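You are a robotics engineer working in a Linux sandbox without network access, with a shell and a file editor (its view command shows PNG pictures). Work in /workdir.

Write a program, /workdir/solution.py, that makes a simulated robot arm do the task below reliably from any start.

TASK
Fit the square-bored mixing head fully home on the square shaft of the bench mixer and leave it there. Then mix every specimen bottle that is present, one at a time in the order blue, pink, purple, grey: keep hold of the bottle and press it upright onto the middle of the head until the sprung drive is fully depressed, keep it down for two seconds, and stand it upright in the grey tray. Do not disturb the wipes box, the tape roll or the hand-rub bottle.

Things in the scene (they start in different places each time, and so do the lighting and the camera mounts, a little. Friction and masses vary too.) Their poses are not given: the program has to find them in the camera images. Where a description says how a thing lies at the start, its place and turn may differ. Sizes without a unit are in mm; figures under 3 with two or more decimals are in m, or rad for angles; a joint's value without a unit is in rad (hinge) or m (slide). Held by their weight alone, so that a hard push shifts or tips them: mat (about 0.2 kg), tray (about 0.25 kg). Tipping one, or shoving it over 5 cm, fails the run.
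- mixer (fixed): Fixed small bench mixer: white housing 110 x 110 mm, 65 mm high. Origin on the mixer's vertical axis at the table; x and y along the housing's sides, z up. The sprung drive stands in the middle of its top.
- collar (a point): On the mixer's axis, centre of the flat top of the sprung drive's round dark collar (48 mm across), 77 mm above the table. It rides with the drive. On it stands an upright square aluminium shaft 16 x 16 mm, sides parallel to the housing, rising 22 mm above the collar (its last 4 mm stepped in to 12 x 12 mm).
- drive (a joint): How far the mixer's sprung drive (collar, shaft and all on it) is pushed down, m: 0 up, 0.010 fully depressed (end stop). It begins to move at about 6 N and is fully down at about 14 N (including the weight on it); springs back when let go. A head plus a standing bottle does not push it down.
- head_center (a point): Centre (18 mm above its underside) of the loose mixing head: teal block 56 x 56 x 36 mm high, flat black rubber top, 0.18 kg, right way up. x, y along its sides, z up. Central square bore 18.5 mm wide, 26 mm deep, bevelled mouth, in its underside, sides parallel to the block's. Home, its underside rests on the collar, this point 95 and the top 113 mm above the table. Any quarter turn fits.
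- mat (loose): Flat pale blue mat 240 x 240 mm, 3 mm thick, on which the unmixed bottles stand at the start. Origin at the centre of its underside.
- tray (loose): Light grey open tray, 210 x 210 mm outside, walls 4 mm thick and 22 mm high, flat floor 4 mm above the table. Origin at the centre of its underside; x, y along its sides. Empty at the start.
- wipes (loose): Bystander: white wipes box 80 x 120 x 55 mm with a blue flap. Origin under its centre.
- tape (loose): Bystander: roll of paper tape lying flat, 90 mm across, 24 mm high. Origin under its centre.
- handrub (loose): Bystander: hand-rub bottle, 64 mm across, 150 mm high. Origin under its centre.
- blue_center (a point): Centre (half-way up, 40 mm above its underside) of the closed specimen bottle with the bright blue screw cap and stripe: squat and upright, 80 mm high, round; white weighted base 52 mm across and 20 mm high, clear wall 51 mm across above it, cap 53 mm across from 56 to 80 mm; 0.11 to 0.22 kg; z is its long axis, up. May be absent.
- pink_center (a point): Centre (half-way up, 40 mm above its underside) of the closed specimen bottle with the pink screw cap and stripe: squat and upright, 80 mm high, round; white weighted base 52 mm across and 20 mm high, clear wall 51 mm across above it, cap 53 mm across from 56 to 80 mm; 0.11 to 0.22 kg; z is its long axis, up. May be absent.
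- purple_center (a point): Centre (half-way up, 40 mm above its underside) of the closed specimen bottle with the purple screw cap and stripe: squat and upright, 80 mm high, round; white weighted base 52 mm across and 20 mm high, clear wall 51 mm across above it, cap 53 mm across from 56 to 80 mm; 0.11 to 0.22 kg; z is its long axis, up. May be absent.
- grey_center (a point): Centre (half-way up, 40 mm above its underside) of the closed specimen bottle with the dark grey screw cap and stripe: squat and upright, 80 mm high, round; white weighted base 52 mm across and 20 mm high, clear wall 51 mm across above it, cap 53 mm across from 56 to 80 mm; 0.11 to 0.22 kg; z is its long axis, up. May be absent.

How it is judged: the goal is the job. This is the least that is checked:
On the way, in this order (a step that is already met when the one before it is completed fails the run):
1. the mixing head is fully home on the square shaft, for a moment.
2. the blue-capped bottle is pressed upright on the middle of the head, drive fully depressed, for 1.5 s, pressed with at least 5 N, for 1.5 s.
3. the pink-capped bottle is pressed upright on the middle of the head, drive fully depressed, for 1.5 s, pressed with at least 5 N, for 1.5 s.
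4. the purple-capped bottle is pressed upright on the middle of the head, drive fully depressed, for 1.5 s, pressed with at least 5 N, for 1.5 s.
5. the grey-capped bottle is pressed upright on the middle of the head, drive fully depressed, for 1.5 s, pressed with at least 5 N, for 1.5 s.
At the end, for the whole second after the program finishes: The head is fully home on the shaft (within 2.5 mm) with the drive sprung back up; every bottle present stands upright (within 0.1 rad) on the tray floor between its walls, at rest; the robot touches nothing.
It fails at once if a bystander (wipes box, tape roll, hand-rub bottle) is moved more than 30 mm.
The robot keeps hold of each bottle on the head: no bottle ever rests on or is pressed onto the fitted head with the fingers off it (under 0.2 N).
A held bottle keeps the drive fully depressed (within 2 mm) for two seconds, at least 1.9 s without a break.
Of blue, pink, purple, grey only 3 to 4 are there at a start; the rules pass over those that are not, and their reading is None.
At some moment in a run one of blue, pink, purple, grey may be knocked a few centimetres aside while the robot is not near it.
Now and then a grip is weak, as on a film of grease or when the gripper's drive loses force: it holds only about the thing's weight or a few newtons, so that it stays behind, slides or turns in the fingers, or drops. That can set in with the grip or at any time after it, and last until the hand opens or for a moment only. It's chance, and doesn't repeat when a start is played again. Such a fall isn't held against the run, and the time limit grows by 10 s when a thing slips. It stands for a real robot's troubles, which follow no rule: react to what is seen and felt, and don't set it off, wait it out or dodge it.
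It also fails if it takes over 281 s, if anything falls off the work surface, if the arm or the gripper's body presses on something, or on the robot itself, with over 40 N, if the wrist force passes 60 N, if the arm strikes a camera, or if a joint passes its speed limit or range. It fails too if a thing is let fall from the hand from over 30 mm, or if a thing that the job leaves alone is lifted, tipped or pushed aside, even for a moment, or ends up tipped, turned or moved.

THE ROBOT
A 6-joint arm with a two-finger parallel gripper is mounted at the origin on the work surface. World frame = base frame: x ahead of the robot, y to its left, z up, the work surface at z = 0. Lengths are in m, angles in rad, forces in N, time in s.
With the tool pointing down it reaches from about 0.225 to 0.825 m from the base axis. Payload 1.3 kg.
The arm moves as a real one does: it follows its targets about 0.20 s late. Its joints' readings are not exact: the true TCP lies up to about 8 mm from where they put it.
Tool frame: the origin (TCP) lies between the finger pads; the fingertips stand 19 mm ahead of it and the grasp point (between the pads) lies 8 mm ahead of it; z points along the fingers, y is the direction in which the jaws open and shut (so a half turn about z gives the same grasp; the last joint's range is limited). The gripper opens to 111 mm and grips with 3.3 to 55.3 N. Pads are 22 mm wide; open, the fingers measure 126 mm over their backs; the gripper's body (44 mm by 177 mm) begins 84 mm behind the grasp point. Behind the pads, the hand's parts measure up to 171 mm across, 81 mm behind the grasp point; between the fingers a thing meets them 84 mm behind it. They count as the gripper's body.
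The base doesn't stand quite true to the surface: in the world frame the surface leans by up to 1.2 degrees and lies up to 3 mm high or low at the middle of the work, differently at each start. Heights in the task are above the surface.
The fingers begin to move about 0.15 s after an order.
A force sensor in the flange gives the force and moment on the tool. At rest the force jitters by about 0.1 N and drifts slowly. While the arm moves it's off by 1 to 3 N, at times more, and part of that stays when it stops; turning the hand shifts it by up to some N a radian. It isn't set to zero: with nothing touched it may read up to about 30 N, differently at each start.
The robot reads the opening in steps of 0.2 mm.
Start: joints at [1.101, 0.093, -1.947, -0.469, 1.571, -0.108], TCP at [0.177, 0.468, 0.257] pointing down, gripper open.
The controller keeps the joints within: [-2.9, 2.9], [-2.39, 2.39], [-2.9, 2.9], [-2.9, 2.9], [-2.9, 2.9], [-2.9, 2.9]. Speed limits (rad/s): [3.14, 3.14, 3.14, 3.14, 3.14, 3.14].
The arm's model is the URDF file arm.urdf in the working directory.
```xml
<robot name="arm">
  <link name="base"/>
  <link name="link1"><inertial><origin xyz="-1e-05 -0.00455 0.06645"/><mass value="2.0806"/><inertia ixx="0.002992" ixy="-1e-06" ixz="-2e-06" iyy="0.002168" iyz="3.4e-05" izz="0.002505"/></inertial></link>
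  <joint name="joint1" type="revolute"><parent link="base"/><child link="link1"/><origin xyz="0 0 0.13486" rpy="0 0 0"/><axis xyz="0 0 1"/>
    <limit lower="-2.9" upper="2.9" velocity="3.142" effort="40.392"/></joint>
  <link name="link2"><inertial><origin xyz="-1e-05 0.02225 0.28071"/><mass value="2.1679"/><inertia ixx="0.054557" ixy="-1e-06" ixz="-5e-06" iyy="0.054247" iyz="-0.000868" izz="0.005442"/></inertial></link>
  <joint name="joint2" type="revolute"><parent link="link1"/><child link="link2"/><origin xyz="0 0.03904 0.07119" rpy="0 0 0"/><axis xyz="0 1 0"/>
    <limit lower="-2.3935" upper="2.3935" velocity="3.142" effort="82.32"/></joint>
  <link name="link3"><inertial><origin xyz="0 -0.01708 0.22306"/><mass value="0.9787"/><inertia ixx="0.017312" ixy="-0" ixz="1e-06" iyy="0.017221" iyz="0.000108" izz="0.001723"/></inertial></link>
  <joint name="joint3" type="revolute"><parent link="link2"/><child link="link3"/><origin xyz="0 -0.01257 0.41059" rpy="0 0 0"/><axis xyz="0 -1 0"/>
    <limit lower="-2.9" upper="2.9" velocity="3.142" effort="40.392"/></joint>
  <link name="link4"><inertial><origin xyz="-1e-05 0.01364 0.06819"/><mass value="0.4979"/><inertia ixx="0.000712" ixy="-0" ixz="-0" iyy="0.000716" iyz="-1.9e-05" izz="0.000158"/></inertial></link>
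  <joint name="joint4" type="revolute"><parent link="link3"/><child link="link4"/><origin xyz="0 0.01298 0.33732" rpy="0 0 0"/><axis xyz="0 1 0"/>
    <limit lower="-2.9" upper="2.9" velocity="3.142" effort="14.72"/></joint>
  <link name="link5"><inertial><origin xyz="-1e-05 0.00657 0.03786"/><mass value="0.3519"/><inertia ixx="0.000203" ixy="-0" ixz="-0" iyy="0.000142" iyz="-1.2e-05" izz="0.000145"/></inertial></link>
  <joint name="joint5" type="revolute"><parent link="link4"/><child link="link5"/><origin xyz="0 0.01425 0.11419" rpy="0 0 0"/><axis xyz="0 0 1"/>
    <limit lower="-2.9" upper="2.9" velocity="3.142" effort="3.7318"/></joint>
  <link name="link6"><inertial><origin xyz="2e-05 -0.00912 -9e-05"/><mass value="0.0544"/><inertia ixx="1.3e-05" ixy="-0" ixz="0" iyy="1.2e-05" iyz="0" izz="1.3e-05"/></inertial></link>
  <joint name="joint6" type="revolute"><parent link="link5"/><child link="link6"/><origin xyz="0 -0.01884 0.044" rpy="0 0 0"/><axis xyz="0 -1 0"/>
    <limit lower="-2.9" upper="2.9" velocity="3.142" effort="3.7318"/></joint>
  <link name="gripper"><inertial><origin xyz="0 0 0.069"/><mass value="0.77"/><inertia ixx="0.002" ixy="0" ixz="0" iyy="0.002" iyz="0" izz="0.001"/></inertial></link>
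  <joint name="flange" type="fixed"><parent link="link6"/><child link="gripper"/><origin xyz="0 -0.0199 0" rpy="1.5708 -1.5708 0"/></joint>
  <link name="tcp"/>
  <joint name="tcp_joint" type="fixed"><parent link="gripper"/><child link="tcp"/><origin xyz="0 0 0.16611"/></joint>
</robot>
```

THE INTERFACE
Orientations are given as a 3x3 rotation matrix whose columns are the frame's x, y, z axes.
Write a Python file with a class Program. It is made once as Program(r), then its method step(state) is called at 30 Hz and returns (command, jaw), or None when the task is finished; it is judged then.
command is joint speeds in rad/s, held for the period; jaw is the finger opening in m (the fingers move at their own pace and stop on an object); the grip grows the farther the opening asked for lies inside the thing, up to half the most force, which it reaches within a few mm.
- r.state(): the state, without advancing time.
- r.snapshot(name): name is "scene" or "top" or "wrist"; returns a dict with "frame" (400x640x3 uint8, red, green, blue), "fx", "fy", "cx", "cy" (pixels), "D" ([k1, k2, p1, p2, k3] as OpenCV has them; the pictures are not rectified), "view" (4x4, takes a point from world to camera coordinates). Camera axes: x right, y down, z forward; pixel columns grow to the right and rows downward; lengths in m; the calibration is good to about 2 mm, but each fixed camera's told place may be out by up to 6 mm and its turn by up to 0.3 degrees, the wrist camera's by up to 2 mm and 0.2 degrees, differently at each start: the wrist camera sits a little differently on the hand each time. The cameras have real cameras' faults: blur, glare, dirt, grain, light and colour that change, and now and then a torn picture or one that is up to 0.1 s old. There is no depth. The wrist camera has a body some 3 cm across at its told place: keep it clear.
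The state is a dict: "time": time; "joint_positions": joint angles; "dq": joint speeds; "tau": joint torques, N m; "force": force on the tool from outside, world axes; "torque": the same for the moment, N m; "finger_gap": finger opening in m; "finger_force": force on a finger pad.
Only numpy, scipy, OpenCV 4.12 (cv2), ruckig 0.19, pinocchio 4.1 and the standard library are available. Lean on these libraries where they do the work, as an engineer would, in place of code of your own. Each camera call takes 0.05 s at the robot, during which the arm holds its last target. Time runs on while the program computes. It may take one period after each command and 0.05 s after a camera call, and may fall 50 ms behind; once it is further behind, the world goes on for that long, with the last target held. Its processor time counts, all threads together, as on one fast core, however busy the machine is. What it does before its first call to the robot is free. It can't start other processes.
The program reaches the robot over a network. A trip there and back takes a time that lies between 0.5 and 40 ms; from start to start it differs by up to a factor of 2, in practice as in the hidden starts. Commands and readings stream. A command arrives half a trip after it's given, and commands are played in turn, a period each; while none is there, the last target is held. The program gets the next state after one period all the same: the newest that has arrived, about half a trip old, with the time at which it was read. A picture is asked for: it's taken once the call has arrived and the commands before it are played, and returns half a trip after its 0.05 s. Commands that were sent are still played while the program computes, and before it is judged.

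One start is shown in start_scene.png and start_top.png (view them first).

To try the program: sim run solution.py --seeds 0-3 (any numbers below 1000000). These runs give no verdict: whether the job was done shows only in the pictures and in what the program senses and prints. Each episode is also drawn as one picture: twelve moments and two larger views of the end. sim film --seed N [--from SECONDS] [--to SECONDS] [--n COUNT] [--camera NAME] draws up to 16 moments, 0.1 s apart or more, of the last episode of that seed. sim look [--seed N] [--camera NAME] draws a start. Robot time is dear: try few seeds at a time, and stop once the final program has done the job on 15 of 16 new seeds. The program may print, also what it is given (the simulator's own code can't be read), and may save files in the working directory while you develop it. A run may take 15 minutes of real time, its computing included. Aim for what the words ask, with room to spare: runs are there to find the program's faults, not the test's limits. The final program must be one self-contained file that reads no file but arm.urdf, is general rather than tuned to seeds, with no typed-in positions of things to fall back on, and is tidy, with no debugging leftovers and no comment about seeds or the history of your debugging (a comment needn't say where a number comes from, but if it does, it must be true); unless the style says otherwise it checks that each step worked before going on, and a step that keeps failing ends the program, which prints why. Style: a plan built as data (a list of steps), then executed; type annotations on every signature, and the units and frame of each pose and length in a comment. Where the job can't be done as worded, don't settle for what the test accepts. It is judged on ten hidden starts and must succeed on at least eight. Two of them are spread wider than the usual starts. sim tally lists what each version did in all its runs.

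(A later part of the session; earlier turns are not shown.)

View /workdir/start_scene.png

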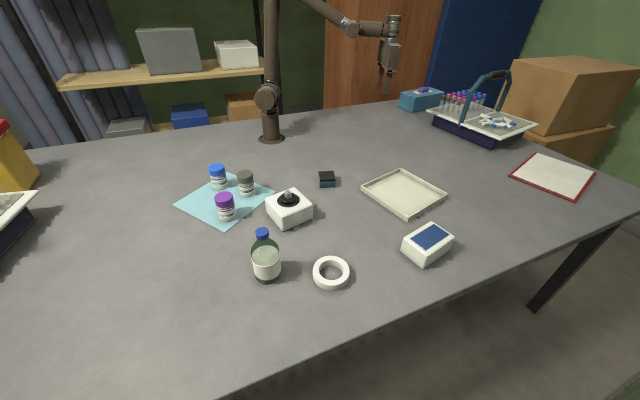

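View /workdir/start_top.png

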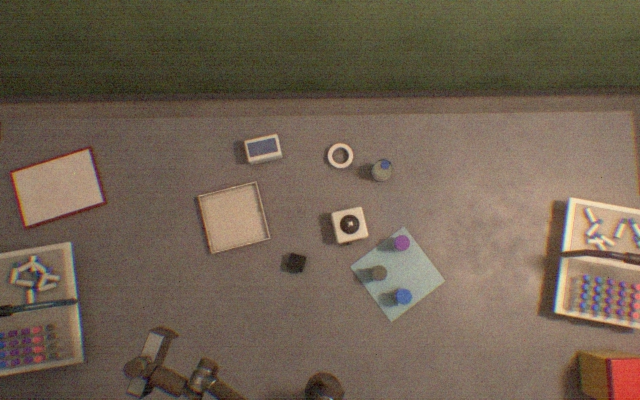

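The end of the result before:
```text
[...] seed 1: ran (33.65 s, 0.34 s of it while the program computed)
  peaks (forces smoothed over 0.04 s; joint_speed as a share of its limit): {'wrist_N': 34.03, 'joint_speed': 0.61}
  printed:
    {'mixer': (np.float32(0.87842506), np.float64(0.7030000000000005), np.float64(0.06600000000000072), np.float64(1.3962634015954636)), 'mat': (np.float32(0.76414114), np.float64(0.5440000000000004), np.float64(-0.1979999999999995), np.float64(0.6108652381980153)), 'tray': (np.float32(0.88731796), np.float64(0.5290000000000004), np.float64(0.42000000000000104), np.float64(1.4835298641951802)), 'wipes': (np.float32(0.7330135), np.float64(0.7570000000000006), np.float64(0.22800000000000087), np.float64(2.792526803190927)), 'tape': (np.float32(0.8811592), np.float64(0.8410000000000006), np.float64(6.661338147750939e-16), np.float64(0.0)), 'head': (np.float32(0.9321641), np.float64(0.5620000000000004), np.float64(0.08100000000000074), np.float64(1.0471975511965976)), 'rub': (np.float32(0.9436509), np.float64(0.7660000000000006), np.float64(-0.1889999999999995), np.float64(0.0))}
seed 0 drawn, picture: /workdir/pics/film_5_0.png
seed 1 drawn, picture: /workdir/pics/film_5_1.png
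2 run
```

```bash
cd /workdir; cat > dev/a1.py <<'E'
import pickle,glob,cv2,numpy as np,pinocchio as pin
np.set_printoptions(precision=4,suppress=True,linewidth=170)
m=pin.buildModelFromUrdf('arm.urdf'); d=m.createData(); fid=m.getFrameId('tcp')
def fk(q): pin.framesForwardKinematics(m,d,np.array(q)); return d.oMf[fid].homogeneous
ims=[]
for f in sorted(glob.glob('data/p1_*')):
    log,pics,o=pickle.load(open(f,'rb'))
    for tag,c,sh,st,q in pics:
        if c=='wrist':
            ims.append(sh[-1]['frame'][...,::-1]); T=fk(st['joint_positions']); M=np.linalg.inv(T)@np.linalg.inv(sh[-1]['view'])
            print(tag,'dq',st['joint_positions']-q,'dp',(T-fk(q))[:3,3]*1e3,'cam',M[:3,3]*1e3,M[2,:2],M[0,0],'F',st['force'].round(1),st['finger_gap'],st['finger_force'])
    for i,(tag,st,q,j) in enumerate(log):
        if tag=='press' and i%5==0: print(f"{st['time']:.2f}",fk(q)[:3,3]*1e3,fk(st['joint_positions'])[:3,3]*1e3,st['force'].round(2),st['torque'].round(2))
cv2.imwrite('m.png',np.vstack([np.hstack(ims[i:i+3]+[0*ims[0]]*(3-len(ims[i:i+3]))) for i in range(0,len(ims),3)]))
E
python3 dev/a1.py
```

View /workdir/m.png

```text
tray dq [-0.0018 -0.0111  0.0065 -0.0094 -0.0022  0.0003] dp [ 1.792  -3.5634 11.1085] cam [  66.1209   22.3666 -146.0381] [ 0.0004 -0.2355] 0.0006449342017622563 F [ 6.  -4.  -7.8] 0.110942 0.0
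mat dq [-0.0012 -0.0111  0.0065 -0.0094 -0.0023  0.    ] dp [ 3.5523  0.0457 10.8915] cam [  66.118    22.3764 -146.0313] [ 0.0004 -0.2355] 0.0006343928579062043 F [ 5.7  1.8 -7.5] 0.110942 0.0
matlow dq [-0.0012 -0.0112  0.0066 -0.0094 -0.0023  0.    ] dp [ 4.8375  0.5151 10.7136] cam [  66.1222   22.3847 -146.0663] [ 0.0003 -0.2355] 0.0006205853123842879 F [ 6.   1.2 -7.1] 0.110942 0.0
mixer dq [-0.0016 -0.0111  0.0065 -0.0094 -0.0023  0.    ] dp [ 4.3591 -1.5215 11.8167] cam [  66.1207   22.3674 -146.0449] [ 0.0003 -0.2355] 0.0006462928129359878 F [ 6.   1.6 -7.9] 0.110942 0.0
mixerlow dq [-0.0016 -0.0111  0.0066 -0.0095 -0.0023  0.    ] dp [ 5.324  -1.5152 11.6831] cam [  66.12     22.3716 -146.0615] [ 0.0003 -0.2355] 0.0006450170681158612 F [ 6.4  2.2 -7.8] 0.110942 0.0
mixerlow90 dq [-0.0016 -0.0111  0.0065 -0.0095 -0.0023 -0.0014] dp [ 5.3139 -1.5149 11.6505] cam [  66.1242   22.3454 -146.0362] [ 0.0003 -0.2355] 0.0009512426186362318 F [-2.2  3.3 -8.4] 0.110942 0.0
shut dq [-0.0016 -0.0111  0.0065 -0.0095 -0.0023 -0.    ] dp [ 5.3154 -1.5208 11.6517] cam [  66.1242   22.3673 -146.0366] [ 0.0003 -0.2355] 0.0006552359255051537 F [-1.5  3.7 -7.8] 0.000442 0.0
head dq [-0.0015 -0.0111  0.0065 -0.0095 -0.0022 -0.    ] dp [ 4.9706 -2.1892 10.0381] cam [  66.1283   22.3596 -146.0369] [ 0.0003 -0.2355] 0.0006613677479878163 F [ 5.   3.5 -7.5] 0.110942 0.0
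21.13 [654.9999  57.     139.    ] [660.3128  55.4842 151.6502] [-1.45  3.68 -8.02] [ 0.1   0.02 -0.04]
21.30 [654.9999  57.     137.3334] [660.5359  55.4946 151.4539] [-2.27  4.67 -7.92] [ 0.14  0.03 -0.05]
21.47 [654.9999  57.     135.6667] [660.2204  55.4854 149.3447] [-2.39  3.83 -8.3 ] [ 0.12  0.03 -0.04]
21.63 [654.9999  57.     134.    ] [660.3088  55.4888 147.8242] [-1.91  3.44 -8.84] [ 0.09  0.01 -0.02]
21.80 [654.9999  57.     132.3334] [660.3702  55.485  146.2345] [-1.61  4.18 -7.68] [ 0.14  0.01 -0.05]
21.97 [654.9999  57.     130.6667] [660.4067  55.4878 144.5951] [-2.66  3.99 -7.56] [ 0.12  0.04 -0.04]
22.13 [654.9999  57.     129.    ] [660.4378  55.4817 142.9346] [-2.34  3.45 -7.93] [ 0.1   0.04 -0.04]
22.30 [654.9999  57.     127.3334] [660.4674  55.4801 141.2687] [-2.11  4.01 -7.73] [ 0.09  0.04 -0.04]
22.47 [654.9999  57.     125.6667] [660.4924  55.4788 139.5936] [-2.36  3.94 -7.86] [ 0.12  0.04 -0.04]
22.63 [654.9999  57.     124.    ] [660.5183  55.4814 137.928 ] [-2.32  3.18 -8.17] [ 0.09  0.03 -0.04]
22.80 [654.9999  57.     122.3334] [660.544   55.481  136.2511] [-1.74  4.32 -7.97] [ 0.13  0.01 -0.04]
22.97 [654.9999  57.     120.6667] [660.5681  55.4774 134.5783] [-2.44  2.73 -7.61] [ 0.07  0.05 -0.04]
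23.13 [654.9999  57.     119.    ] [660.5978  55.4792 132.9131] [-1.85  3.13 -7.52] [ 0.09  0.04 -0.04]
23.30 [654.9999  57.     117.3334] [660.6216  55.4841 131.2377] [-2.31  4.   -7.5 ] [ 0.12  0.05 -0.03]
23.47 [654.9999  57.     115.6667] [660.6463  55.4829 129.5648] [-2.45  3.48 -7.56] [ 0.11  0.05 -0.04]
23.63 [654.9999  57.     114.    ] [660.7     55.4861 127.9249] [-3.02  2.72 -6.15] [ 0.08  0.22 -0.03]
23.80 [654.9999  57.     112.3334] [661.1131  55.4946 127.8341] [-5.97  3.07 -3.05] [ 0.08  0.81 -0.04]
23.97 [654.9999  57.     110.6667] [661.1334  55.5088 126.1027] [-6.86  3.61 -2.71] [ 0.1   0.93 -0.04]
24.13 [654.9999  57.     109.    ] [661.1744  55.5272 124.5218] [-6.73  3.35 -1.15] [ 0.07  1.07 -0.04]
24.30 [654.9999  57.     107.3334] [661.205   55.5455 123.1897] [-7.72  2.76  0.33] [ 0.06  1.31 -0.02]
24.47 [654.9999  57.     105.6667] [661.2371  55.5615 121.8673] [-9.72  2.87  1.87] [ 0.07  1.53 -0.03]
24.63 [654.9999  57.     104.    ] [661.2662  55.5809 120.5477] [-10.49   4.06   2.63] [ 0.1   1.72 -0.05]
24.80 [654.9999  57.     102.3334] [661.2975  55.5923 119.2241] [-11.75   4.58   3.92] [ 0.12  1.92 -0.06]
24.97 [654.9999  57.     100.6667] [661.3248  55.6081 117.8949] [-12.34   3.53   4.79] [ 0.07  2.1  -0.05]
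25.13 [654.9999  57.      99.    ] [661.4378  55.5902 117.6546] [-16.16   3.55   9.01] [ 0.08  2.98 -0.05]
25.30 [654.9999  57.      97.3334] [661.5385  55.5801 117.5682] [-20.53   3.31  13.82] [ 0.06  3.84 -0.05]
25.47 [654.9999  57.      97.3334] [661.6278  55.576  117.503 ] [-23.57   3.42  17.93] [ 0.07  4.55 -0.06]
25.63 [654.9999  57.      97.3334] [661.6483  55.5822 117.4879] [-24.71   3.2   19.28] [ 0.06  4.76 -0.05]
25.80 [654.9999  57.      97.3334] [661.6534  55.579  117.4891] [-25.15   3.27  19.4 ] [ 0.08  4.76 -0.06]
25.97 [654.9999  57.      97.3334] [661.6498  55.5781 117.4852] [-25.12   3.33  19.77] [ 0.06  4.78 -0.05]
26.13 [654.9999  57.      97.3334] [661.6511  55.58   117.4842] [-25.11   3.33  19.3 ] [ 0.08  4.78 -0.06]
26.30 [654.9999  57.      97.3334] [661.649   55.5807 117.4807] [-24.78   3.39  19.24] [ 0.05  4.79 -0.05]
26.47 [654.9999  57.      97.3334] [661.6506  55.5747 117.4844] [-24.67   3.23  19.63] [ 0.06  4.77 -0.05]
26.63 [654.9999  57.      97.3334] [661.6493  55.5808 117.4839] [-24.86   3.32  19.2 ] [ 0.08  4.79 -0.04]
26.80 [654.9999  57.      97.3334] [661.6509  55.577  117.4826] [-25.01   2.9   19.37] [ 0.07  4.8  -0.05]
tray dq [-0.0045 -0.      0.0004 -0.0098 -0.006   0.0002] dp [ 4.3462 -2.2309  1.7847] cam [  66.1201   22.3543 -146.0362] [ 0.0004 -0.2355] 0.0006708061321819385 F [-1.8 -4.6 -1. ] 0.110942 0.0
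mat dq [-0.0041 -0.      0.0004 -0.0098 -0.006   0.    ] dp [ 0.5846 -4.2533  1.7662] cam [  66.1189   22.3465 -146.0408] [ 0.0004 -0.2355] 0.0006733560183574632 F [-5.  -3.8 -1.2] 0.110942 0.0
matlow dq [-0.0041 -0.0001  0.0005 -0.0098 -0.0058  0.    ] dp [ 0.6549 -4.2541  1.8228] cam [  66.1237   22.329  -146.0618] [ 0.0004 -0.2355] 0.0007053201242846712 F [-4.7 -3.8 -1.7] 0.110942 0.0
mixer dq [-0.0043 -0.      0.0004 -0.0098 -0.0058  0.    ] dp [ 2.4437 -4.1836  1.7813] cam [  66.1212   22.3719 -146.0454] [ 0.0003 -0.2355] 0.0006468133663122066 F [-4.6 -4.2 -2.1] 0.110942 0.0
mixerlow dq [-0.0043 -0.0001  0.0005 -0.0098 -0.006  -0.    ] dp [ 2.4766 -4.2047  1.8163] cam [  66.1253   22.386  -146.055 ] [ 0.0003 -0.2355] 0.0006209642190266792 F [-4.9 -3.6 -1.4] 0.110942 0.0
mixerlow90 dq [-0.0043 -0.      0.0004 -0.0098 -0.006  -0.001 ] dp [ 2.4633 -4.2074  1.7801] cam [  66.1144   22.37   -146.0344] [ 0.0003 -0.2355] 0.0006432526609748215 F [ 1.7 -4.6 -1.7] 0.110942 0.0
shut dq [-0.0043 -0.      0.0004 -0.0098 -0.0057 -0.0001] dp [ 2.4642 -4.1613  1.7783] cam [  66.1205   22.3675 -146.0356] [ 0.0004 -0.2355] 0.0006497487182325684 F [ 1.4 -4.9 -2.1] 0.000442 0.0
head dq [-0.0041 -0.      0.0005 -0.0098 -0.0056  0.    ] dp [ 2.5636 -3.3298  1.7566] cam [  66.122    22.3698 -146.0409] [ 0.0003 -0.2355] 0.0006444021123872838 F [-5.8 -2.4 -1.8] 0.110942 0.0
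21.24 [702.9999  66.     139.    ] [705.4631  61.8342 141.7748] [ 1.5 -5.3 -1.8] [-0.07  0.01 -0.04]
21.41 [702.9999  66.     137.3334] [705.6733  61.8452 141.7342] [ 1.4  -4.86 -1.57] [-0.06  0.02 -0.06]
21.57 [702.9999  66.     135.6667] [705.2915  61.8393 139.4631] [ 1.4  -3.79 -1.36] [-0.05  0.01 -0.06]
21.74 [702.9999  66.     134.    ] [705.407   61.8434 138.0397] [ 0.73 -3.78 -1.64] [-0.05  0.02 -0.05]
21.91 [702.9999  66.     132.3334] [705.4394  61.8407 136.4569] [ 0.57 -4.01 -1.59] [-0.06  0.01 -0.06]
22.07 [702.9999  66.     130.6667] [705.4518  61.8433 134.8259] [ 1.74 -3.8  -1.66] [-0.05  0.02 -0.06]
22.24 [702.9999  66.     129.    ] [705.4564  61.8364 133.1651] [ 1.69 -4.02 -1.24] [-0.05  0.02 -0.06]
22.41 [702.9999  66.     127.3334] [705.4583  61.8416 131.5074] [ 1.02 -3.73 -1.49] [-0.05  0.02 -0.04]
22.57 [702.9999  66.     125.6667] [705.4604  61.8358 129.8399] [ 0.97 -2.87 -0.98] [-0.05  0.   -0.03]
22.74 [702.9999  66.     124.    ] [705.4626  61.8357 128.1745] [ 1.48 -3.92 -1.66] [-0.06  0.01 -0.05]
22.91 [702.9999  66.     122.3334] [705.4638  61.8369 126.5088] [ 1.73 -3.29 -1.24] [-0.05  0.01 -0.05]
23.07 [702.9999  66.     120.6667] [705.4639  61.8358 124.8404] [ 0.69 -2.43 -0.81] [-0.03 -0.   -0.02]
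23.24 [702.9999  66.     119.    ] [705.4632  61.8332 123.1721] [ 1.61 -3.78 -1.55] [-0.05  0.02 -0.04]
23.41 [702.9999  66.     117.3334] [706.0563  61.93   122.9886] [ 0.38 -3.92 -0.45] [-0.05  0.18 -0.06]
23.57 [702.9999  66.     115.6667] [706.1421  61.9248 121.9034] [-1.95 -3.09  3.78] [-0.06  0.64 -0.07]
23.74 [702.9999  66.     114.    ] [706.1596  61.9264 120.4452] [-3.07 -3.9   4.66] [-0.08  0.85 -0.08]
23.91 [702.9999  66.     112.3334] [706.1775  61.9276 119.1771] [-3.79 -3.59  5.55] [-0.09  1.04 -0.09]
24.07 [702.9999  66.     110.6667] [706.1964  61.9256 117.9238] [-5.3  -3.99  6.3 ] [-0.1   1.24 -0.1 ]
24.24 [702.9999  66.     109.    ] [706.2113  61.9342 116.6621] [-6.15 -3.71  8.38] [-0.08  1.43 -0.1 ]
24.41 [702.9999  66.     107.3334] [706.2311  61.933  115.4038] [-7.25 -3.02  8.39] [-0.08  1.63 -0.11]
24.57 [702.9999  66.     105.6667] [706.2455  61.9328 114.1344] [-7.77 -3.56  9.7 ] [-0.09  1.81 -0.12]
24.74 [702.9999  66.     104.    ] [706.2636  61.9367 112.8686] [-8.45 -3.28 11.03] [-0.09  2.01 -0.14]
24.91 [702.9999  66.     102.3334] [706.3658  61.952  112.5844] [-12.39  -3.65  15.  ] [-0.1   2.74 -0.18]
25.07 [702.9999  66.     100.6667] [706.4636  61.9651 112.4909] [-15.67  -3.34  18.86] [-0.12  3.47 -0.2 ]
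25.24 [702.9999  66.     100.3334] [706.5573  61.9744 112.3985] [-19.32  -2.97  22.78] [-0.11  4.18 -0.22]
25.41 [702.9999  66.     100.3334] [706.5918  61.977  112.3703] [-20.86  -2.85  23.74] [-0.13  4.44 -0.27]
25.57 [702.9999  66.     100.3334] [706.5928  61.9815 112.3573] [-21.11  -2.78  24.17] [-0.13  4.49 -0.24]
25.74 [702.9999  66.     100.3334] [706.596   61.9778 112.3621] [-21.1   -2.83  24.23] [-0.13  4.5  -0.23]
25.91 [702.9999  66.     100.3334] [706.5946  61.9776 112.3625] [-21.01  -2.68  24.01] [-0.14  4.5  -0.24]
26.07 [702.9999  66.     100.3334] [706.5927  61.9795 112.3566] [-20.84  -2.79  24.3 ] [-0.14  4.5  -0.26]
26.24 [702.9999  66.     100.3334] [706.5946  61.9817 112.3595] [-20.76  -2.72  24.  ] [-0.12  4.5  -0.24]
26.41 [702.9999  66.     100.3334] [706.5964  61.9778 112.3624] [-20.98  -2.76  24.02] [-0.14  4.49 -0.25]
26.57 [702.9999  66.     100.3334] [706.5962  61.9815 112.3631] [-20.97  -2.91  24.12] [-0.13  4.49 -0.24]
```

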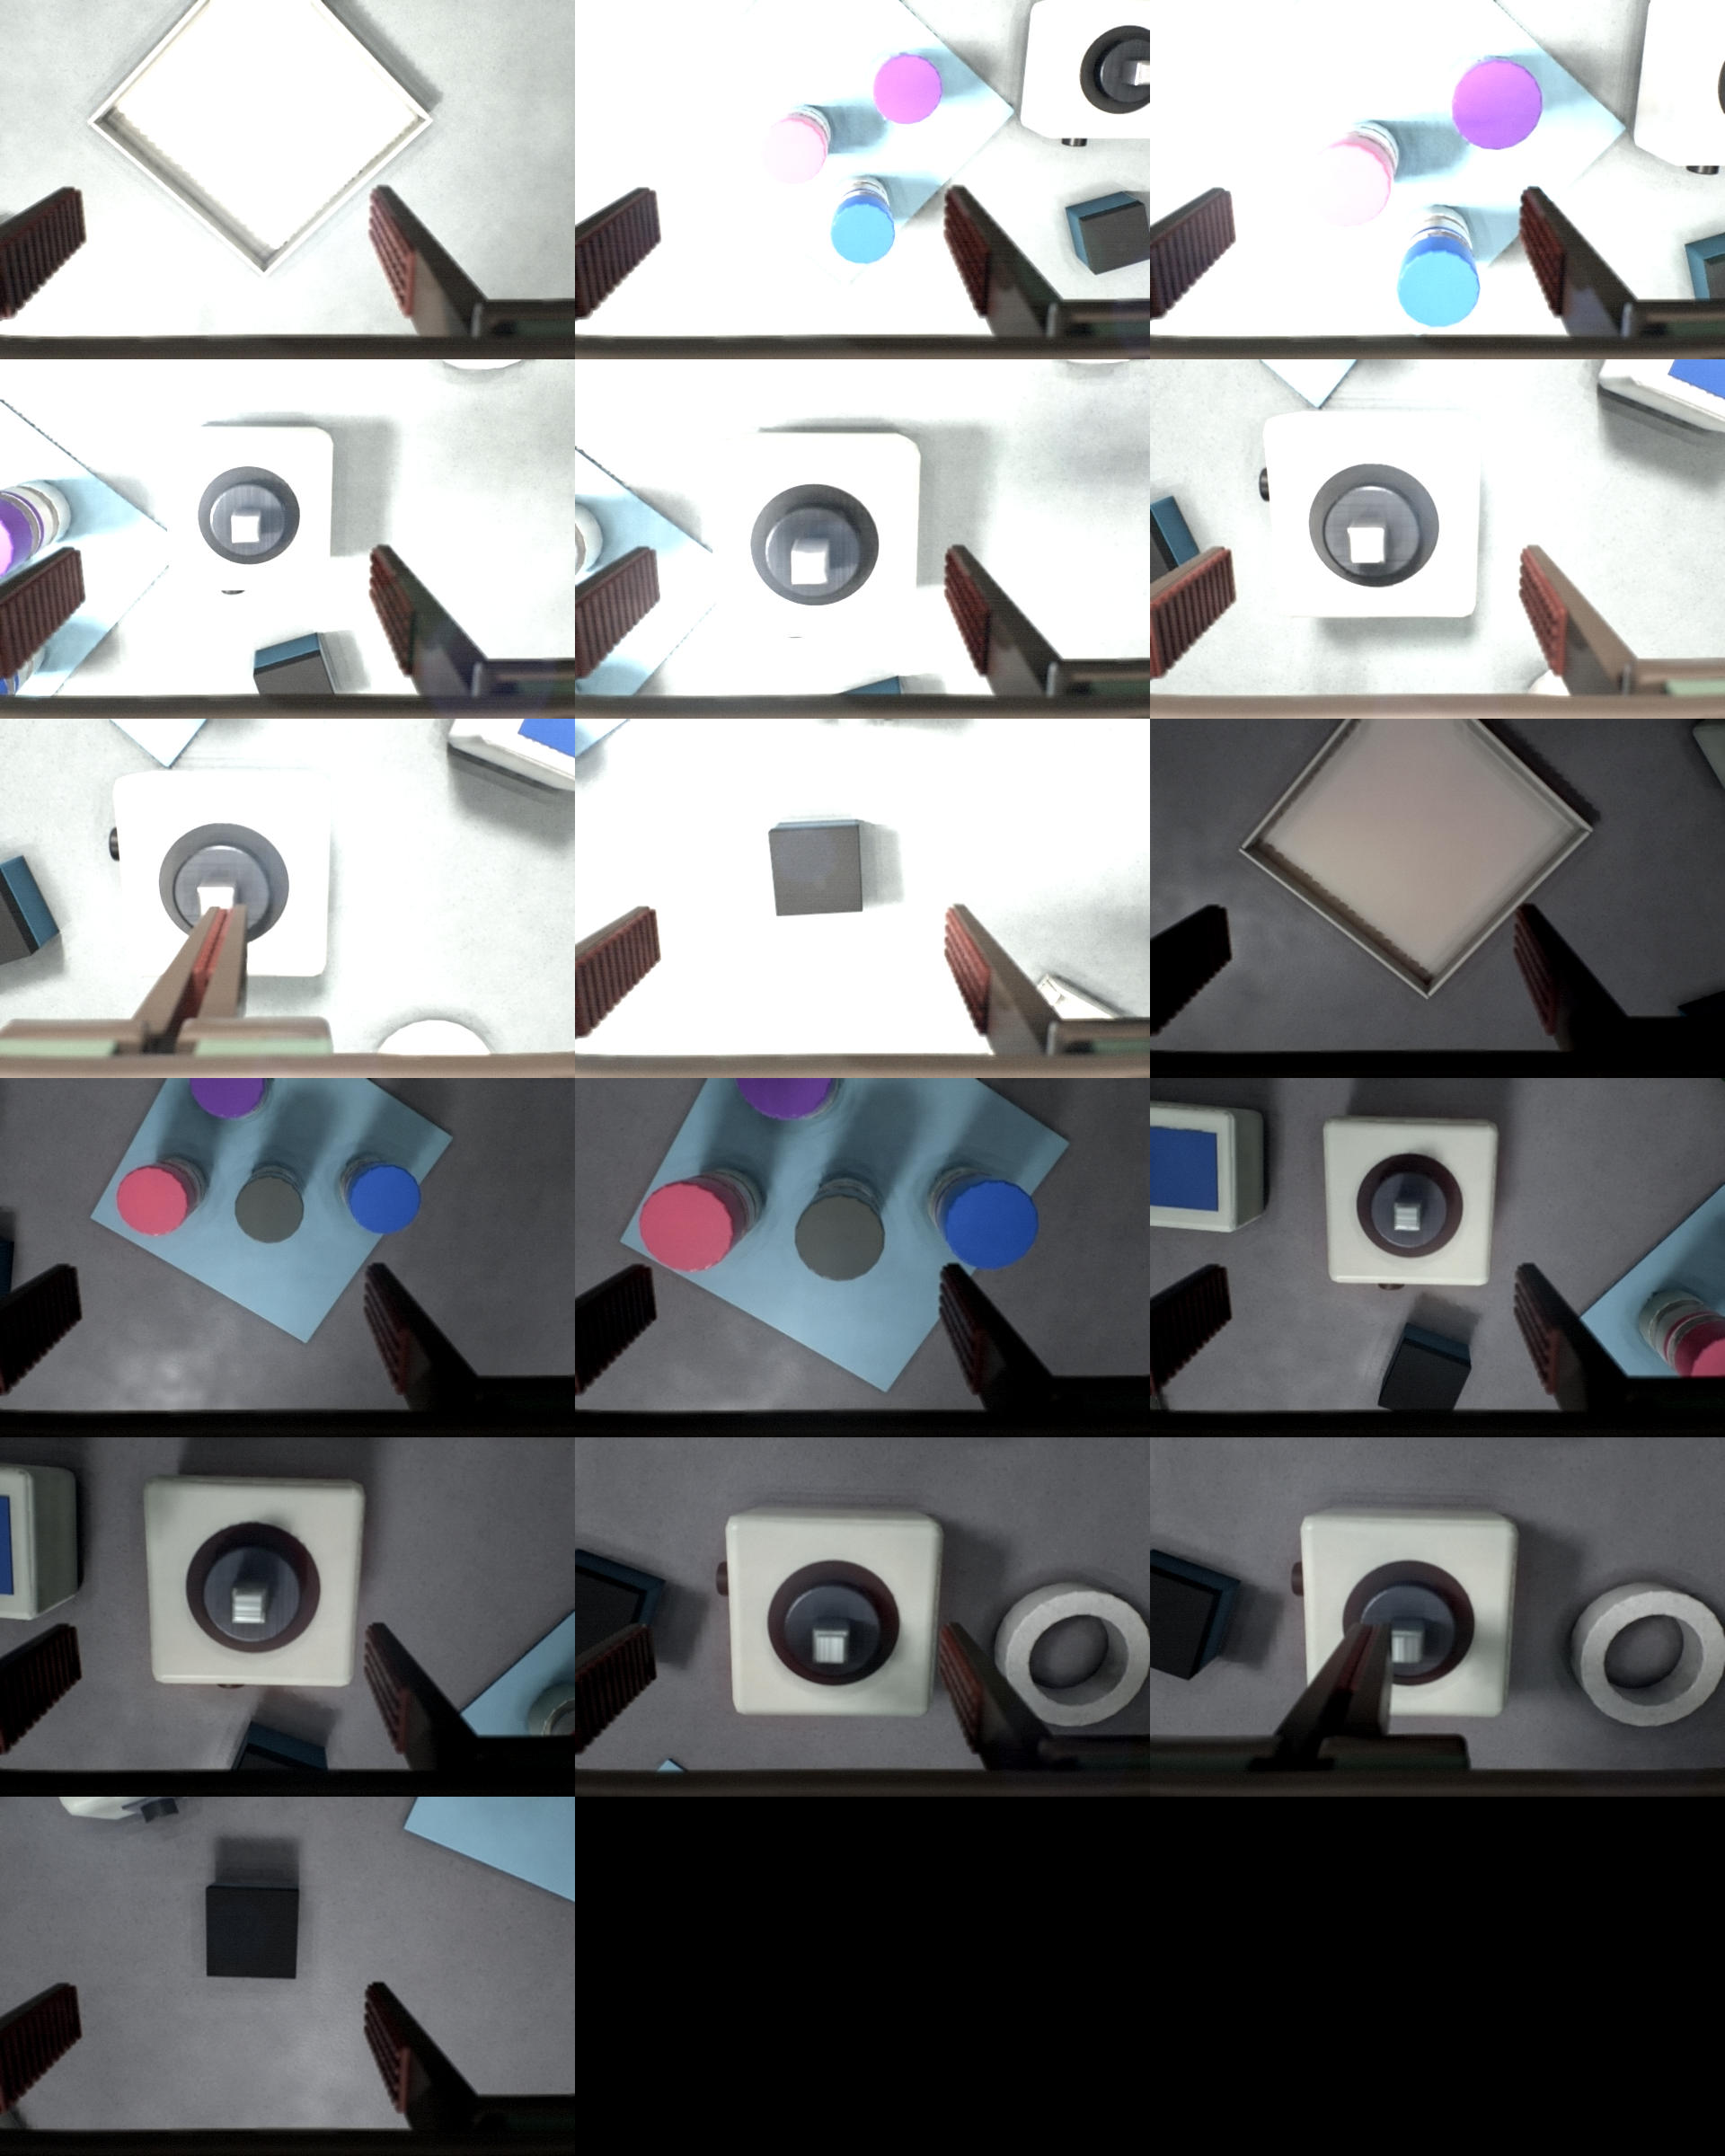

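```bash
cd /workdir; cat > dev/a2.py <<'E'
exec(open('dev/a1.py').read().split('ims=[]')[0])
for f in sorted(glob.glob('data/p1_*')):
    log,pics,o=pickle.load(open(f,'rb'))
    for tag,st,q,j in log[:40:3]: print(f"{st['time']:.2f}",st['joint_positions']-q,st['tau'].round(1),st['force'].round(1))
    P=[l for l in log if l[0]=='press']; a=P[0]; b=P[-1]
    dq=(b[1]['joint_positions']-b[2])-(a[1]['joint_positions']-a[2]); W=np.mean([np.r_[p[1]['force'],p[1]['torque']] for p in P[-10:]],0)-np.r_[a[1]['force'],a[1]['torque']]
    q=b[1]['joint_positions']; J=pin.computeFrameJacobian(m,d,q,m.getFrameId('gripper'),pin.LOCAL_WORLD_ALIGNED)
    print('dq',dq,'W',W,'JtW',J.T@W,'dtau',b[1]['tau']-a[1]['tau'],'K',J.T@W/dq)
    t=np.array([l[1]['time'] for l in log]); Q=np.array([l[1]['joint_positions'] for l in log]); C=np.array([l[2] for l in log]); off=a[1]['joint_positions']-a[2]
    for lag in(.15,.18,.2,.22,.25,.28):
        print(lag,[round(float(np.abs(np.interp(t-lag,t,C[:,k])+off[k]-Q[:,k])[30:500].max()),4) for k in range(6)])
    # settle
    i=[k for k,l in enumerate(log) if l[0]=='mat'][0]
    for l in log[i:i+90:3]: print(f"{l[1]['time']:.2f}",(fk(l[1]['joint_positions']-off)-fk(l[2]))[:3,3].round(4)*1e3,l[1]['force'].round(1),l[1]['torque'].round(2))
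    print([ (round(l[1]['time'],2),round(l[1]['finger_gap'],4),round(l[1]['finger_force'],1)) for l in log if l[3]==0][:45:3])
    for tag,c,sh,st,q in pics[:4]: print(tag,[round(float(p['frame'].mean()),1) for p in sh])
E
python3 dev/a2.py
```

```text
0.00 [0. 0. 0. 0. 0. 0.] [ -0.  -10.7   8.   -1.8  -0.    0. ] [ 2.7  4.3 -7.1]
0.10 [ 0.0001  0.0013 -0.0017  0.0021  0.0002  0.    ] [ -0.1 -10.8   8.   -1.8   0.    0. ] [ 1.9  3.6 -9.5]
0.20 [ 0.0003  0.0002 -0.0003  0.0004  0.0001  0.    ] [ -0.  -10.8   8.   -1.8  -0.   -0. ] [ 0.8  4.9 -8.3]
0.30 [ 0.0003 -0.0002  0.0003 -0.0004 -0.0001  0.    ] [ -0.1 -10.8   8.   -1.8  -0.   -0. ] [ 1.6  3.7 -6.5]
0.40 [ 0.0003  0.001  -0.0013  0.0016 -0.      0.    ] [ -0.  -10.8   8.   -1.8  -0.    0. ] [ 2.1  4.  -8.8]
0.50 [-0.0004  0.0083  0.0221  0.0433  0.0023 -0.0009] [ -0.  -10.8   8.   -1.8  -0.    0. ] [ 2.3  3.9 -8.5]
1.25 [ 0.0031  0.0126  0.0257  0.0412  0.0022 -0.0024] [ -0.  -17.    6.3  -3.4  -0.1   0. ] [ 2.3  3.5 -8.7]
1.35 [ 0.017   0.0242  0.0363  0.0192  0.0008 -0.0079] [ -1.8 -17.    5.7  -3.1  -0.1   0.2] [ 2.1  4.  -8.6]
1.45 [ 0.0463  0.0475  0.061   0.0059  0.0028 -0.0158] [ -2.2 -17.2   5.6  -3.1  -0.1   0.1] [ 2.3  4.4 -8.2]
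1.55 [ 0.0855  0.0825  0.0956 -0.0035  0.0006 -0.0234] [ -1.9 -17.2   5.5  -3.   -0.1   0.1] [ 2.3  5.8 -8.1]
1.65 [ 0.1392  0.1237  0.129  -0.0157  0.0007 -0.0243] [ -2.4 -16.6   5.4  -3.   -0.2   0.1] [ 2.9  6.8 -7.8]
1.75 [ 0.2106  0.1632  0.1501 -0.0367  0.0009 -0.0107] [ -2.6 -16.1   5.6  -2.   -0.2   0.2] [ 1.9  6.6 -9.2]
1.85 [ 0.3     0.1873  0.1509 -0.0649  0.0009  0.0235] [ -2.7 -14.2   5.5  -1.1  -0.2   0.1] [ 4.3  4.8 -8.4]
1.95 [ 0.4004  0.1789  0.126  -0.0819  0.0009  0.0772] [ -2.8 -12.2   5.8  -1.1  -0.2  -0.1] [ 5.7  5.2 -9. ]
dq [ 0.0009 -0.0131  0.0006  0.0039 -0.0024  0.0147] W [-23.5319  -0.2525  27.1349  -0.0468   4.7873  -0.0333] JtW [  1.1268 -14.8281   0.4575   1.2324  -0.0384   0.0098] dtau [ 0.6704 11.7811 -1.0261 -1.1803  0.0597 -0.1828] K [1268.0036 1129.9149  718.0031  317.7693   15.8328    0.6661]
0.15 [0.1984, 0.0967, 0.0981, 0.045, 0.0127, 0.1625]
0.18 [0.1322, 0.0664, 0.0683, 0.0317, 0.0127, 0.1052]
0.2 [0.0902, 0.0472, 0.0501, 0.0242, 0.0127, 0.0672]
0.22 [0.0507, 0.0297, 0.0347, 0.0183, 0.0127, 0.0287]
0.25 [0.0559, 0.0326, 0.0227, 0.0177, 0.0127, 0.0428]
0.28 [0.121, 0.0551, 0.0457, 0.027, 0.0127, 0.0941]
5.15 [ 0.  -0.1 -0.3] [ 5.9 -3.8 -8.1] [-0.2  -0.12 -0.07]
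5.43 [-0.1 -1.7 -0.4] [ 6.2 -3.9 -8.2] [-0.21 -0.12 -0.05]
5.53 [-0.6 -7.8 -0.7] [ 6.4 -4.3 -8.2] [-0.21 -0.13 -0.08]
5.63 [ -2.  -20.3  -2.4] [ 5.8 -3.7 -7.7] [-0.2  -0.14 -0.05]
5.73 [ -5.2 -38.4  -6.5] [ 7.3 -4.8 -6.6] [-0.21 -0.16 -0.07]
5.83 [ -8.9 -59.8  -6.7] [ 6.6 -5.8 -8.7] [-0.29 -0.13 -0.07]
5.93 [ -6.1 -73.7  -5.2] [ 7.9 -3.4 -7. ] [-0.21 -0.15 -0.07]
6.03 [ -7.1 -91.9  -4.9] [ 6.7 -5.1 -7.6] [-0.35 -0.09 -0.07]
6.13 [  -6.7 -106.1   -5. ] [ 5.4 -4.2 -7.9] [-0.21 -0.14 -0.06]
6.23 [  -6.5 -117.8   -5. ] [ 5.3 -4.1 -7.6] [-0.22 -0.16 -0.08]
6.33 [  -5.9 -125.2   -5. ] [ 5.8 -4.  -6.7] [-0.2  -0.18 -0.07]
6.43 [  -4.9 -128.1   -4.8] [ 6.2 -2.3 -9.1] [-0.15 -0.2  -0.06]
6.53 [  -3.4 -126.2   -4. ] [ 4.9 -2.8 -7.5] [-0.13 -0.18 -0.08]
6.63 [  -4.1 -117.9   -5.4] [ 7.2 -0.6 -8. ] [-0.1  -0.24 -0.07]
6.73 [  -6.3 -102.    -4.7] [ 6.3 -1.  -7.2] [-0.1  -0.2  -0.07]
6.83 [ -6.1 -88.1  -2.9] [ 7.4 -0.7 -7.7] [-0.1  -0.21 -0.07]
6.93 [ -6.4 -69.5  -2.3] [ 6.2  2.7 -6.8] [ 0.09 -0.18 -0.07]
7.03 [ -6.1 -51.4  -1.5] [ 7.4  0.3 -7.5] [-0.05 -0.2  -0.06]
7.13 [ -5.8 -33.2  -1. ] [ 5.6  2.  -7. ] [-0.05 -0.21 -0.05]
7.23 [ -5.5 -17.3  -0.5] [ 6.2  3.4 -8.5] [-0.01 -0.2  -0.06]
7.33 [-4.  -6.9 -0.1] [ 5.7  1.8 -8.3] [-0.02 -0.16 -0.05]
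7.43 [-2.4 -2.3 -0.1] [ 6.2  1.6 -8.2] [-0.04 -0.18 -0.07]
7.53 [-1.2 -0.8 -0.2] [ 6.6  2.5 -7.8] [-0.02 -0.21 -0.07]
7.63 [-0.5 -0.5 -0.3] [ 6.3  2.4 -8. ] [-0.01 -0.21 -0.06]
7.73 [-0.1 -0.4 -0.4] [ 6.5  2.8 -8.2] [-0.01 -0.2  -0.06]
7.83 [ 0.1 -0.4 -0.4] [ 6.3  2.5 -7.9] [-0.01 -0.2  -0.06]
7.93 [ 0.2 -0.3 -0.4] [ 6.9  2.6 -8.3] [-0.02 -0.2  -0.07]
8.03 [ 0.2 -0.3 -0.4] [ 6.3  2.2 -8.1] [-0.02 -0.2  -0.06]
8.13 [ 0.1 -0.2 -0.3] [ 6.5  2.2 -8.4] [-0.03 -0.2  -0.07]
8.23 [ 0.   0.1 -0.3] [ 6.4  2.  -7.7] [-0.04 -0.19 -0.07]
[(19.18, 0.1109, 0.0), (19.48, 0.1109, 0.0), (19.57, 0.1085, 0.0), (19.68, 0.095, 0.0), (19.77, 0.0793, 0.0), (19.88, 0.0636, 0.0), (19.98, 0.0477, 0.0), (20.07, 0.0318, 0.0), (20.18, 0.0159, 0.0), (20.27, 0.0029, 0.0), (20.38, 0.0004, 0.0), (20.48, 0.0004, 0.0), (20.57, 0.0004, 0.0), (20.68, 0.0004, 0.0), (20.77, 0.0004, 0.0)]
top [107.2, 107.2, 107.2, 107.2, 107.3]
tray [205.5, 205.1, 205.1]
mat [207.3, 207.3, 207.3]
matlow [212.8, 212.9, 212.9]
0.00 [0. 0. 0. 0. 0. 0.] [ -0.2 -16.4  12.   -1.6  -0.    0. ] [ 0.4 -4.7 -1.9]
0.09 [ 0.     -0.      0.0002  0.      0.     -0.    ] [ -0.2 -16.4  12.   -1.6  -0.   -0. ] [ 0.4 -4.8 -1.9]
0.19 [ 0.     -0.      0.0003  0.      0.     -0.    ] [ -0.2 -16.4  12.   -1.6  -0.   -0. ] [ 0.3 -4.6 -2. ]
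0.29 [-0.     -0.      0.0003  0.      0.     -0.    ] [ -0.2 -16.4  12.   -1.6   0.    0. ] [ 0.2 -4.6 -2. ]
0.39 [-0.     -0.      0.0004  0.      0.      0.    ] [ -0.2 -16.4  12.   -1.6  -0.   -0. ] [ 0.3 -4.5 -2.1]
0.49 [-0.0024  0.0027  0.0088  0.0159  0.0058 -0.0024] [ -0.2 -16.4  12.   -1.6  -0.   -0. ] [ 0.3 -4.5 -2.1]
1.27 [-0.0006  0.0022  0.0081  0.0157  0.0058 -0.002 ] [  0.1 -17.6  10.7  -3.   -0.1   0. ] [ 0.1 -4.5 -1.2]
1.37 [ 0.0066 -0.0007  0.0058  0.0056  0.001   0.    ] [ -0.7 -16.3   8.2  -3.   -0.1   0.1] [ 0.6 -4.  -0.6]
1.47 [ 0.0213 -0.0056 -0.0002 -0.003  -0.0012  0.0035] [ -2.4 -15.7   6.9  -3.2  -0.2   0.1] [ 0.2 -4.  -2.5]
1.57 [ 0.0389 -0.0129 -0.0099 -0.0093 -0.0033  0.0081] [ -2.3 -12.    7.4  -3.1  -0.2  -0. ] [ 0.3 -3.7 -2.4]
1.67 [ 0.0582 -0.024  -0.0253 -0.0138 -0.0043  0.0117] [-2.3 -4.  10.6 -3.1 -0.2 -0.1] [-0.7 -3.7 -2.5]
1.77 [ 0.0772 -0.0354 -0.0436 -0.0192 -0.0046  0.0136] [-2.5 -4.5 12.6 -2.4 -0.2 -0.1] [-1.  -3.9 -2.5]
1.87 [ 0.0934 -0.0458 -0.0588 -0.0272 -0.0051  0.0139] [-2.4 -4.5 12.1 -1.1 -0.1 -0.1] [-0.3 -3.8  0.5]
1.97 [ 0.1058 -0.0582 -0.0763 -0.0324 -0.0051  0.0121] [-2.4 -4.6 12.3 -1.2 -0.2 -0.1] [-0.4 -2.4 -1.4]
dq [ 0.0013 -0.014   0.0017  0.0045 -0.0037  0.0099] W [-22.3143   2.4466  26.1523  -0.0707   4.4652  -0.2112] JtW [  2.9257 -15.5536   1.5842   1.0948   0.0868   0.1687] dtau [-0.296  12.1812 -1.4908 -1.1727 -0.0908 -0.3313] K [2336.2203 1108.7758  935.4971  244.6408  -23.206    17.1043]
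0.15 [0.0953, 0.0482, 0.0594, 0.048, 0.017, 0.1816]
0.18 [0.0645, 0.0343, 0.0419, 0.0347, 0.017, 0.1243]
0.2 [0.0442, 0.0254, 0.0305, 0.0269, 0.017, 0.0864]
0.22 [0.0238, 0.0171, 0.0199, 0.0199, 0.017, 0.0477]
0.25 [0.0145, 0.0112, 0.0136, 0.0124, 0.017, 0.0273]
0.28 [0.0436, 0.0151, 0.0289, 0.0228, 0.017, 0.0761]
5.17 [ 0.1 -0.1 -0.3] [-2.1 -4.8 -1.8] [-0.04  0.05 -0.07]
5.47 [ 0.1  1.5 -0.4] [-2.1 -4.7 -1.1] [-0.03  0.05 -0.07]
5.57 [-0.   8.  -0.6] [-1.5 -4.5 -0.6] [-0.03  0.05 -0.06]
5.67 [-0.7 20.7 -2.7] [-1.8 -4.9 -1.4] [-0.02  0.06 -0.06]
5.77 [-1.4 37.1 -7.9] [-1.7 -4.2 -2.6] [-0.    0.05 -0.06]
5.87 [-1.7 56.4 -8.3] [-1.3 -3.8 -2.4] [ 0.02  0.05 -0.05]
5.97 [-1.4 76.8 -6.4] [-3.2 -4.2 -2. ] [ 0.02  0.04 -0.05]
6.07 [-1.6 95.8 -6.9] [-1.  -5.  -0.5] [ 0.02  0.04 -0.07]
6.17 [ -1.2 112.3  -6.8] [-1.5 -5.  -1.5] [ 0.01  0.04 -0.07]
6.27 [ -0.7 125.   -6.6] [-2.7 -4.1 -0.9] [ 0.01  0.06 -0.09]
6.37 [ -0.1 133.1  -6.4] [-3.2 -4.1 -3.7] [-0.    0.07 -0.08]
6.47 [  0.5 136.   -6.2] [-2.8 -4.6 -3. ] [-0.02  0.07 -0.1 ]
6.57 [  0.9 133.8  -5.9] [-4.2 -3.8 -1.6] [-0.01  0.06 -0.08]
6.67 [  1.2 126.4  -5.6] [-4.5 -5.5 -0.6] [-0.02  0.06 -0.09]
6.77 [  1.9 113.3  -4.7] [-3.6 -4.4 -0.7] [-0.03  0.03 -0.08]
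6.87 [-2.4 93.9 -7. ] [-3.3 -2.9 -3.6] [ 0.    0.09 -0.08]
6.97 [-2.9 75.1 -3.1] [-5.4 -2.7 -0.4] [-0.02  0.03 -0.07]
7.07 [-4.5 53.3 -2.3] [-4.3 -5.  -1.7] [-0.03  0.05 -0.09]
7.17 [-5.2 33.5 -1.6] [-5.1 -2.2 -2.7] [-0.    0.07 -0.08]
7.27 [-5.6 15.9 -1. ] [-4.9 -5.1 -2. ] [-0.02  0.04 -0.1 ]
7.37 [-4.4  5.4 -0.6] [-5.2 -4.1 -0.8] [-0.04  0.05 -0.1 ]
7.47 [-2.8  0.9 -0.3] [-5.2 -3.7 -1.7] [-0.02  0.07 -0.09]
7.57 [-1.5  0.  -0.3] [-5.6 -3.1 -1.7] [-0.02  0.06 -0.11]
7.67 [-0.7  0.  -0.4] [-4.5 -3.6 -1.9] [-0.01  0.05 -0.09]
7.77 [-0.3 -0.  -0.4] [-4.4 -3.3 -1.1] [-0.02  0.06 -0.09]
7.87 [-0.1 -0.1 -0.4] [-4.5 -3.4 -1.3] [-0.01  0.06 -0.08]
7.97 [-0.   0.  -0.4] [-4.1 -3.8 -1.4] [-0.    0.06 -0.08]
8.07 [ 0.   0.  -0.3] [-4.6 -3.3 -1.3] [-0.03  0.05 -0.08]
8.17 [ 0.   0.  -0.3] [-4.5 -3.3 -1.1] [-0.01  0.03 -0.09]
8.27 [ 0.1  0.  -0.3] [-4.7 -3.4 -1.6] [-0.01  0.05 -0.1 ]
[(19.27, 0.1109, 0.0), (19.57, 0.1109, 0.0), (19.68, 0.1092, 0.0), (19.77, 0.0964, 0.0), (19.88, 0.0807, 0.0), (19.98, 0.065, 0.0), (20.07, 0.0491, 0.0), (20.18, 0.0331, 0.0), (20.27, 0.0172, 0.0), (20.38, 0.0033, 0.0), (20.48, 0.0004, 0.0), (20.57, 0.0004, 0.0), (20.68, 0.0004, 0.0), (20.77, 0.0004, 0.0), (20.88, 0.0004, 0.0)]
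top [123.5, 123.5, 123.5, 123.5, 123.5]
tray [75.6, 79.5, 76.7]
mat [87.5, 82.5, 84.4]
matlow [84.2, 84.1, 82.6]
```

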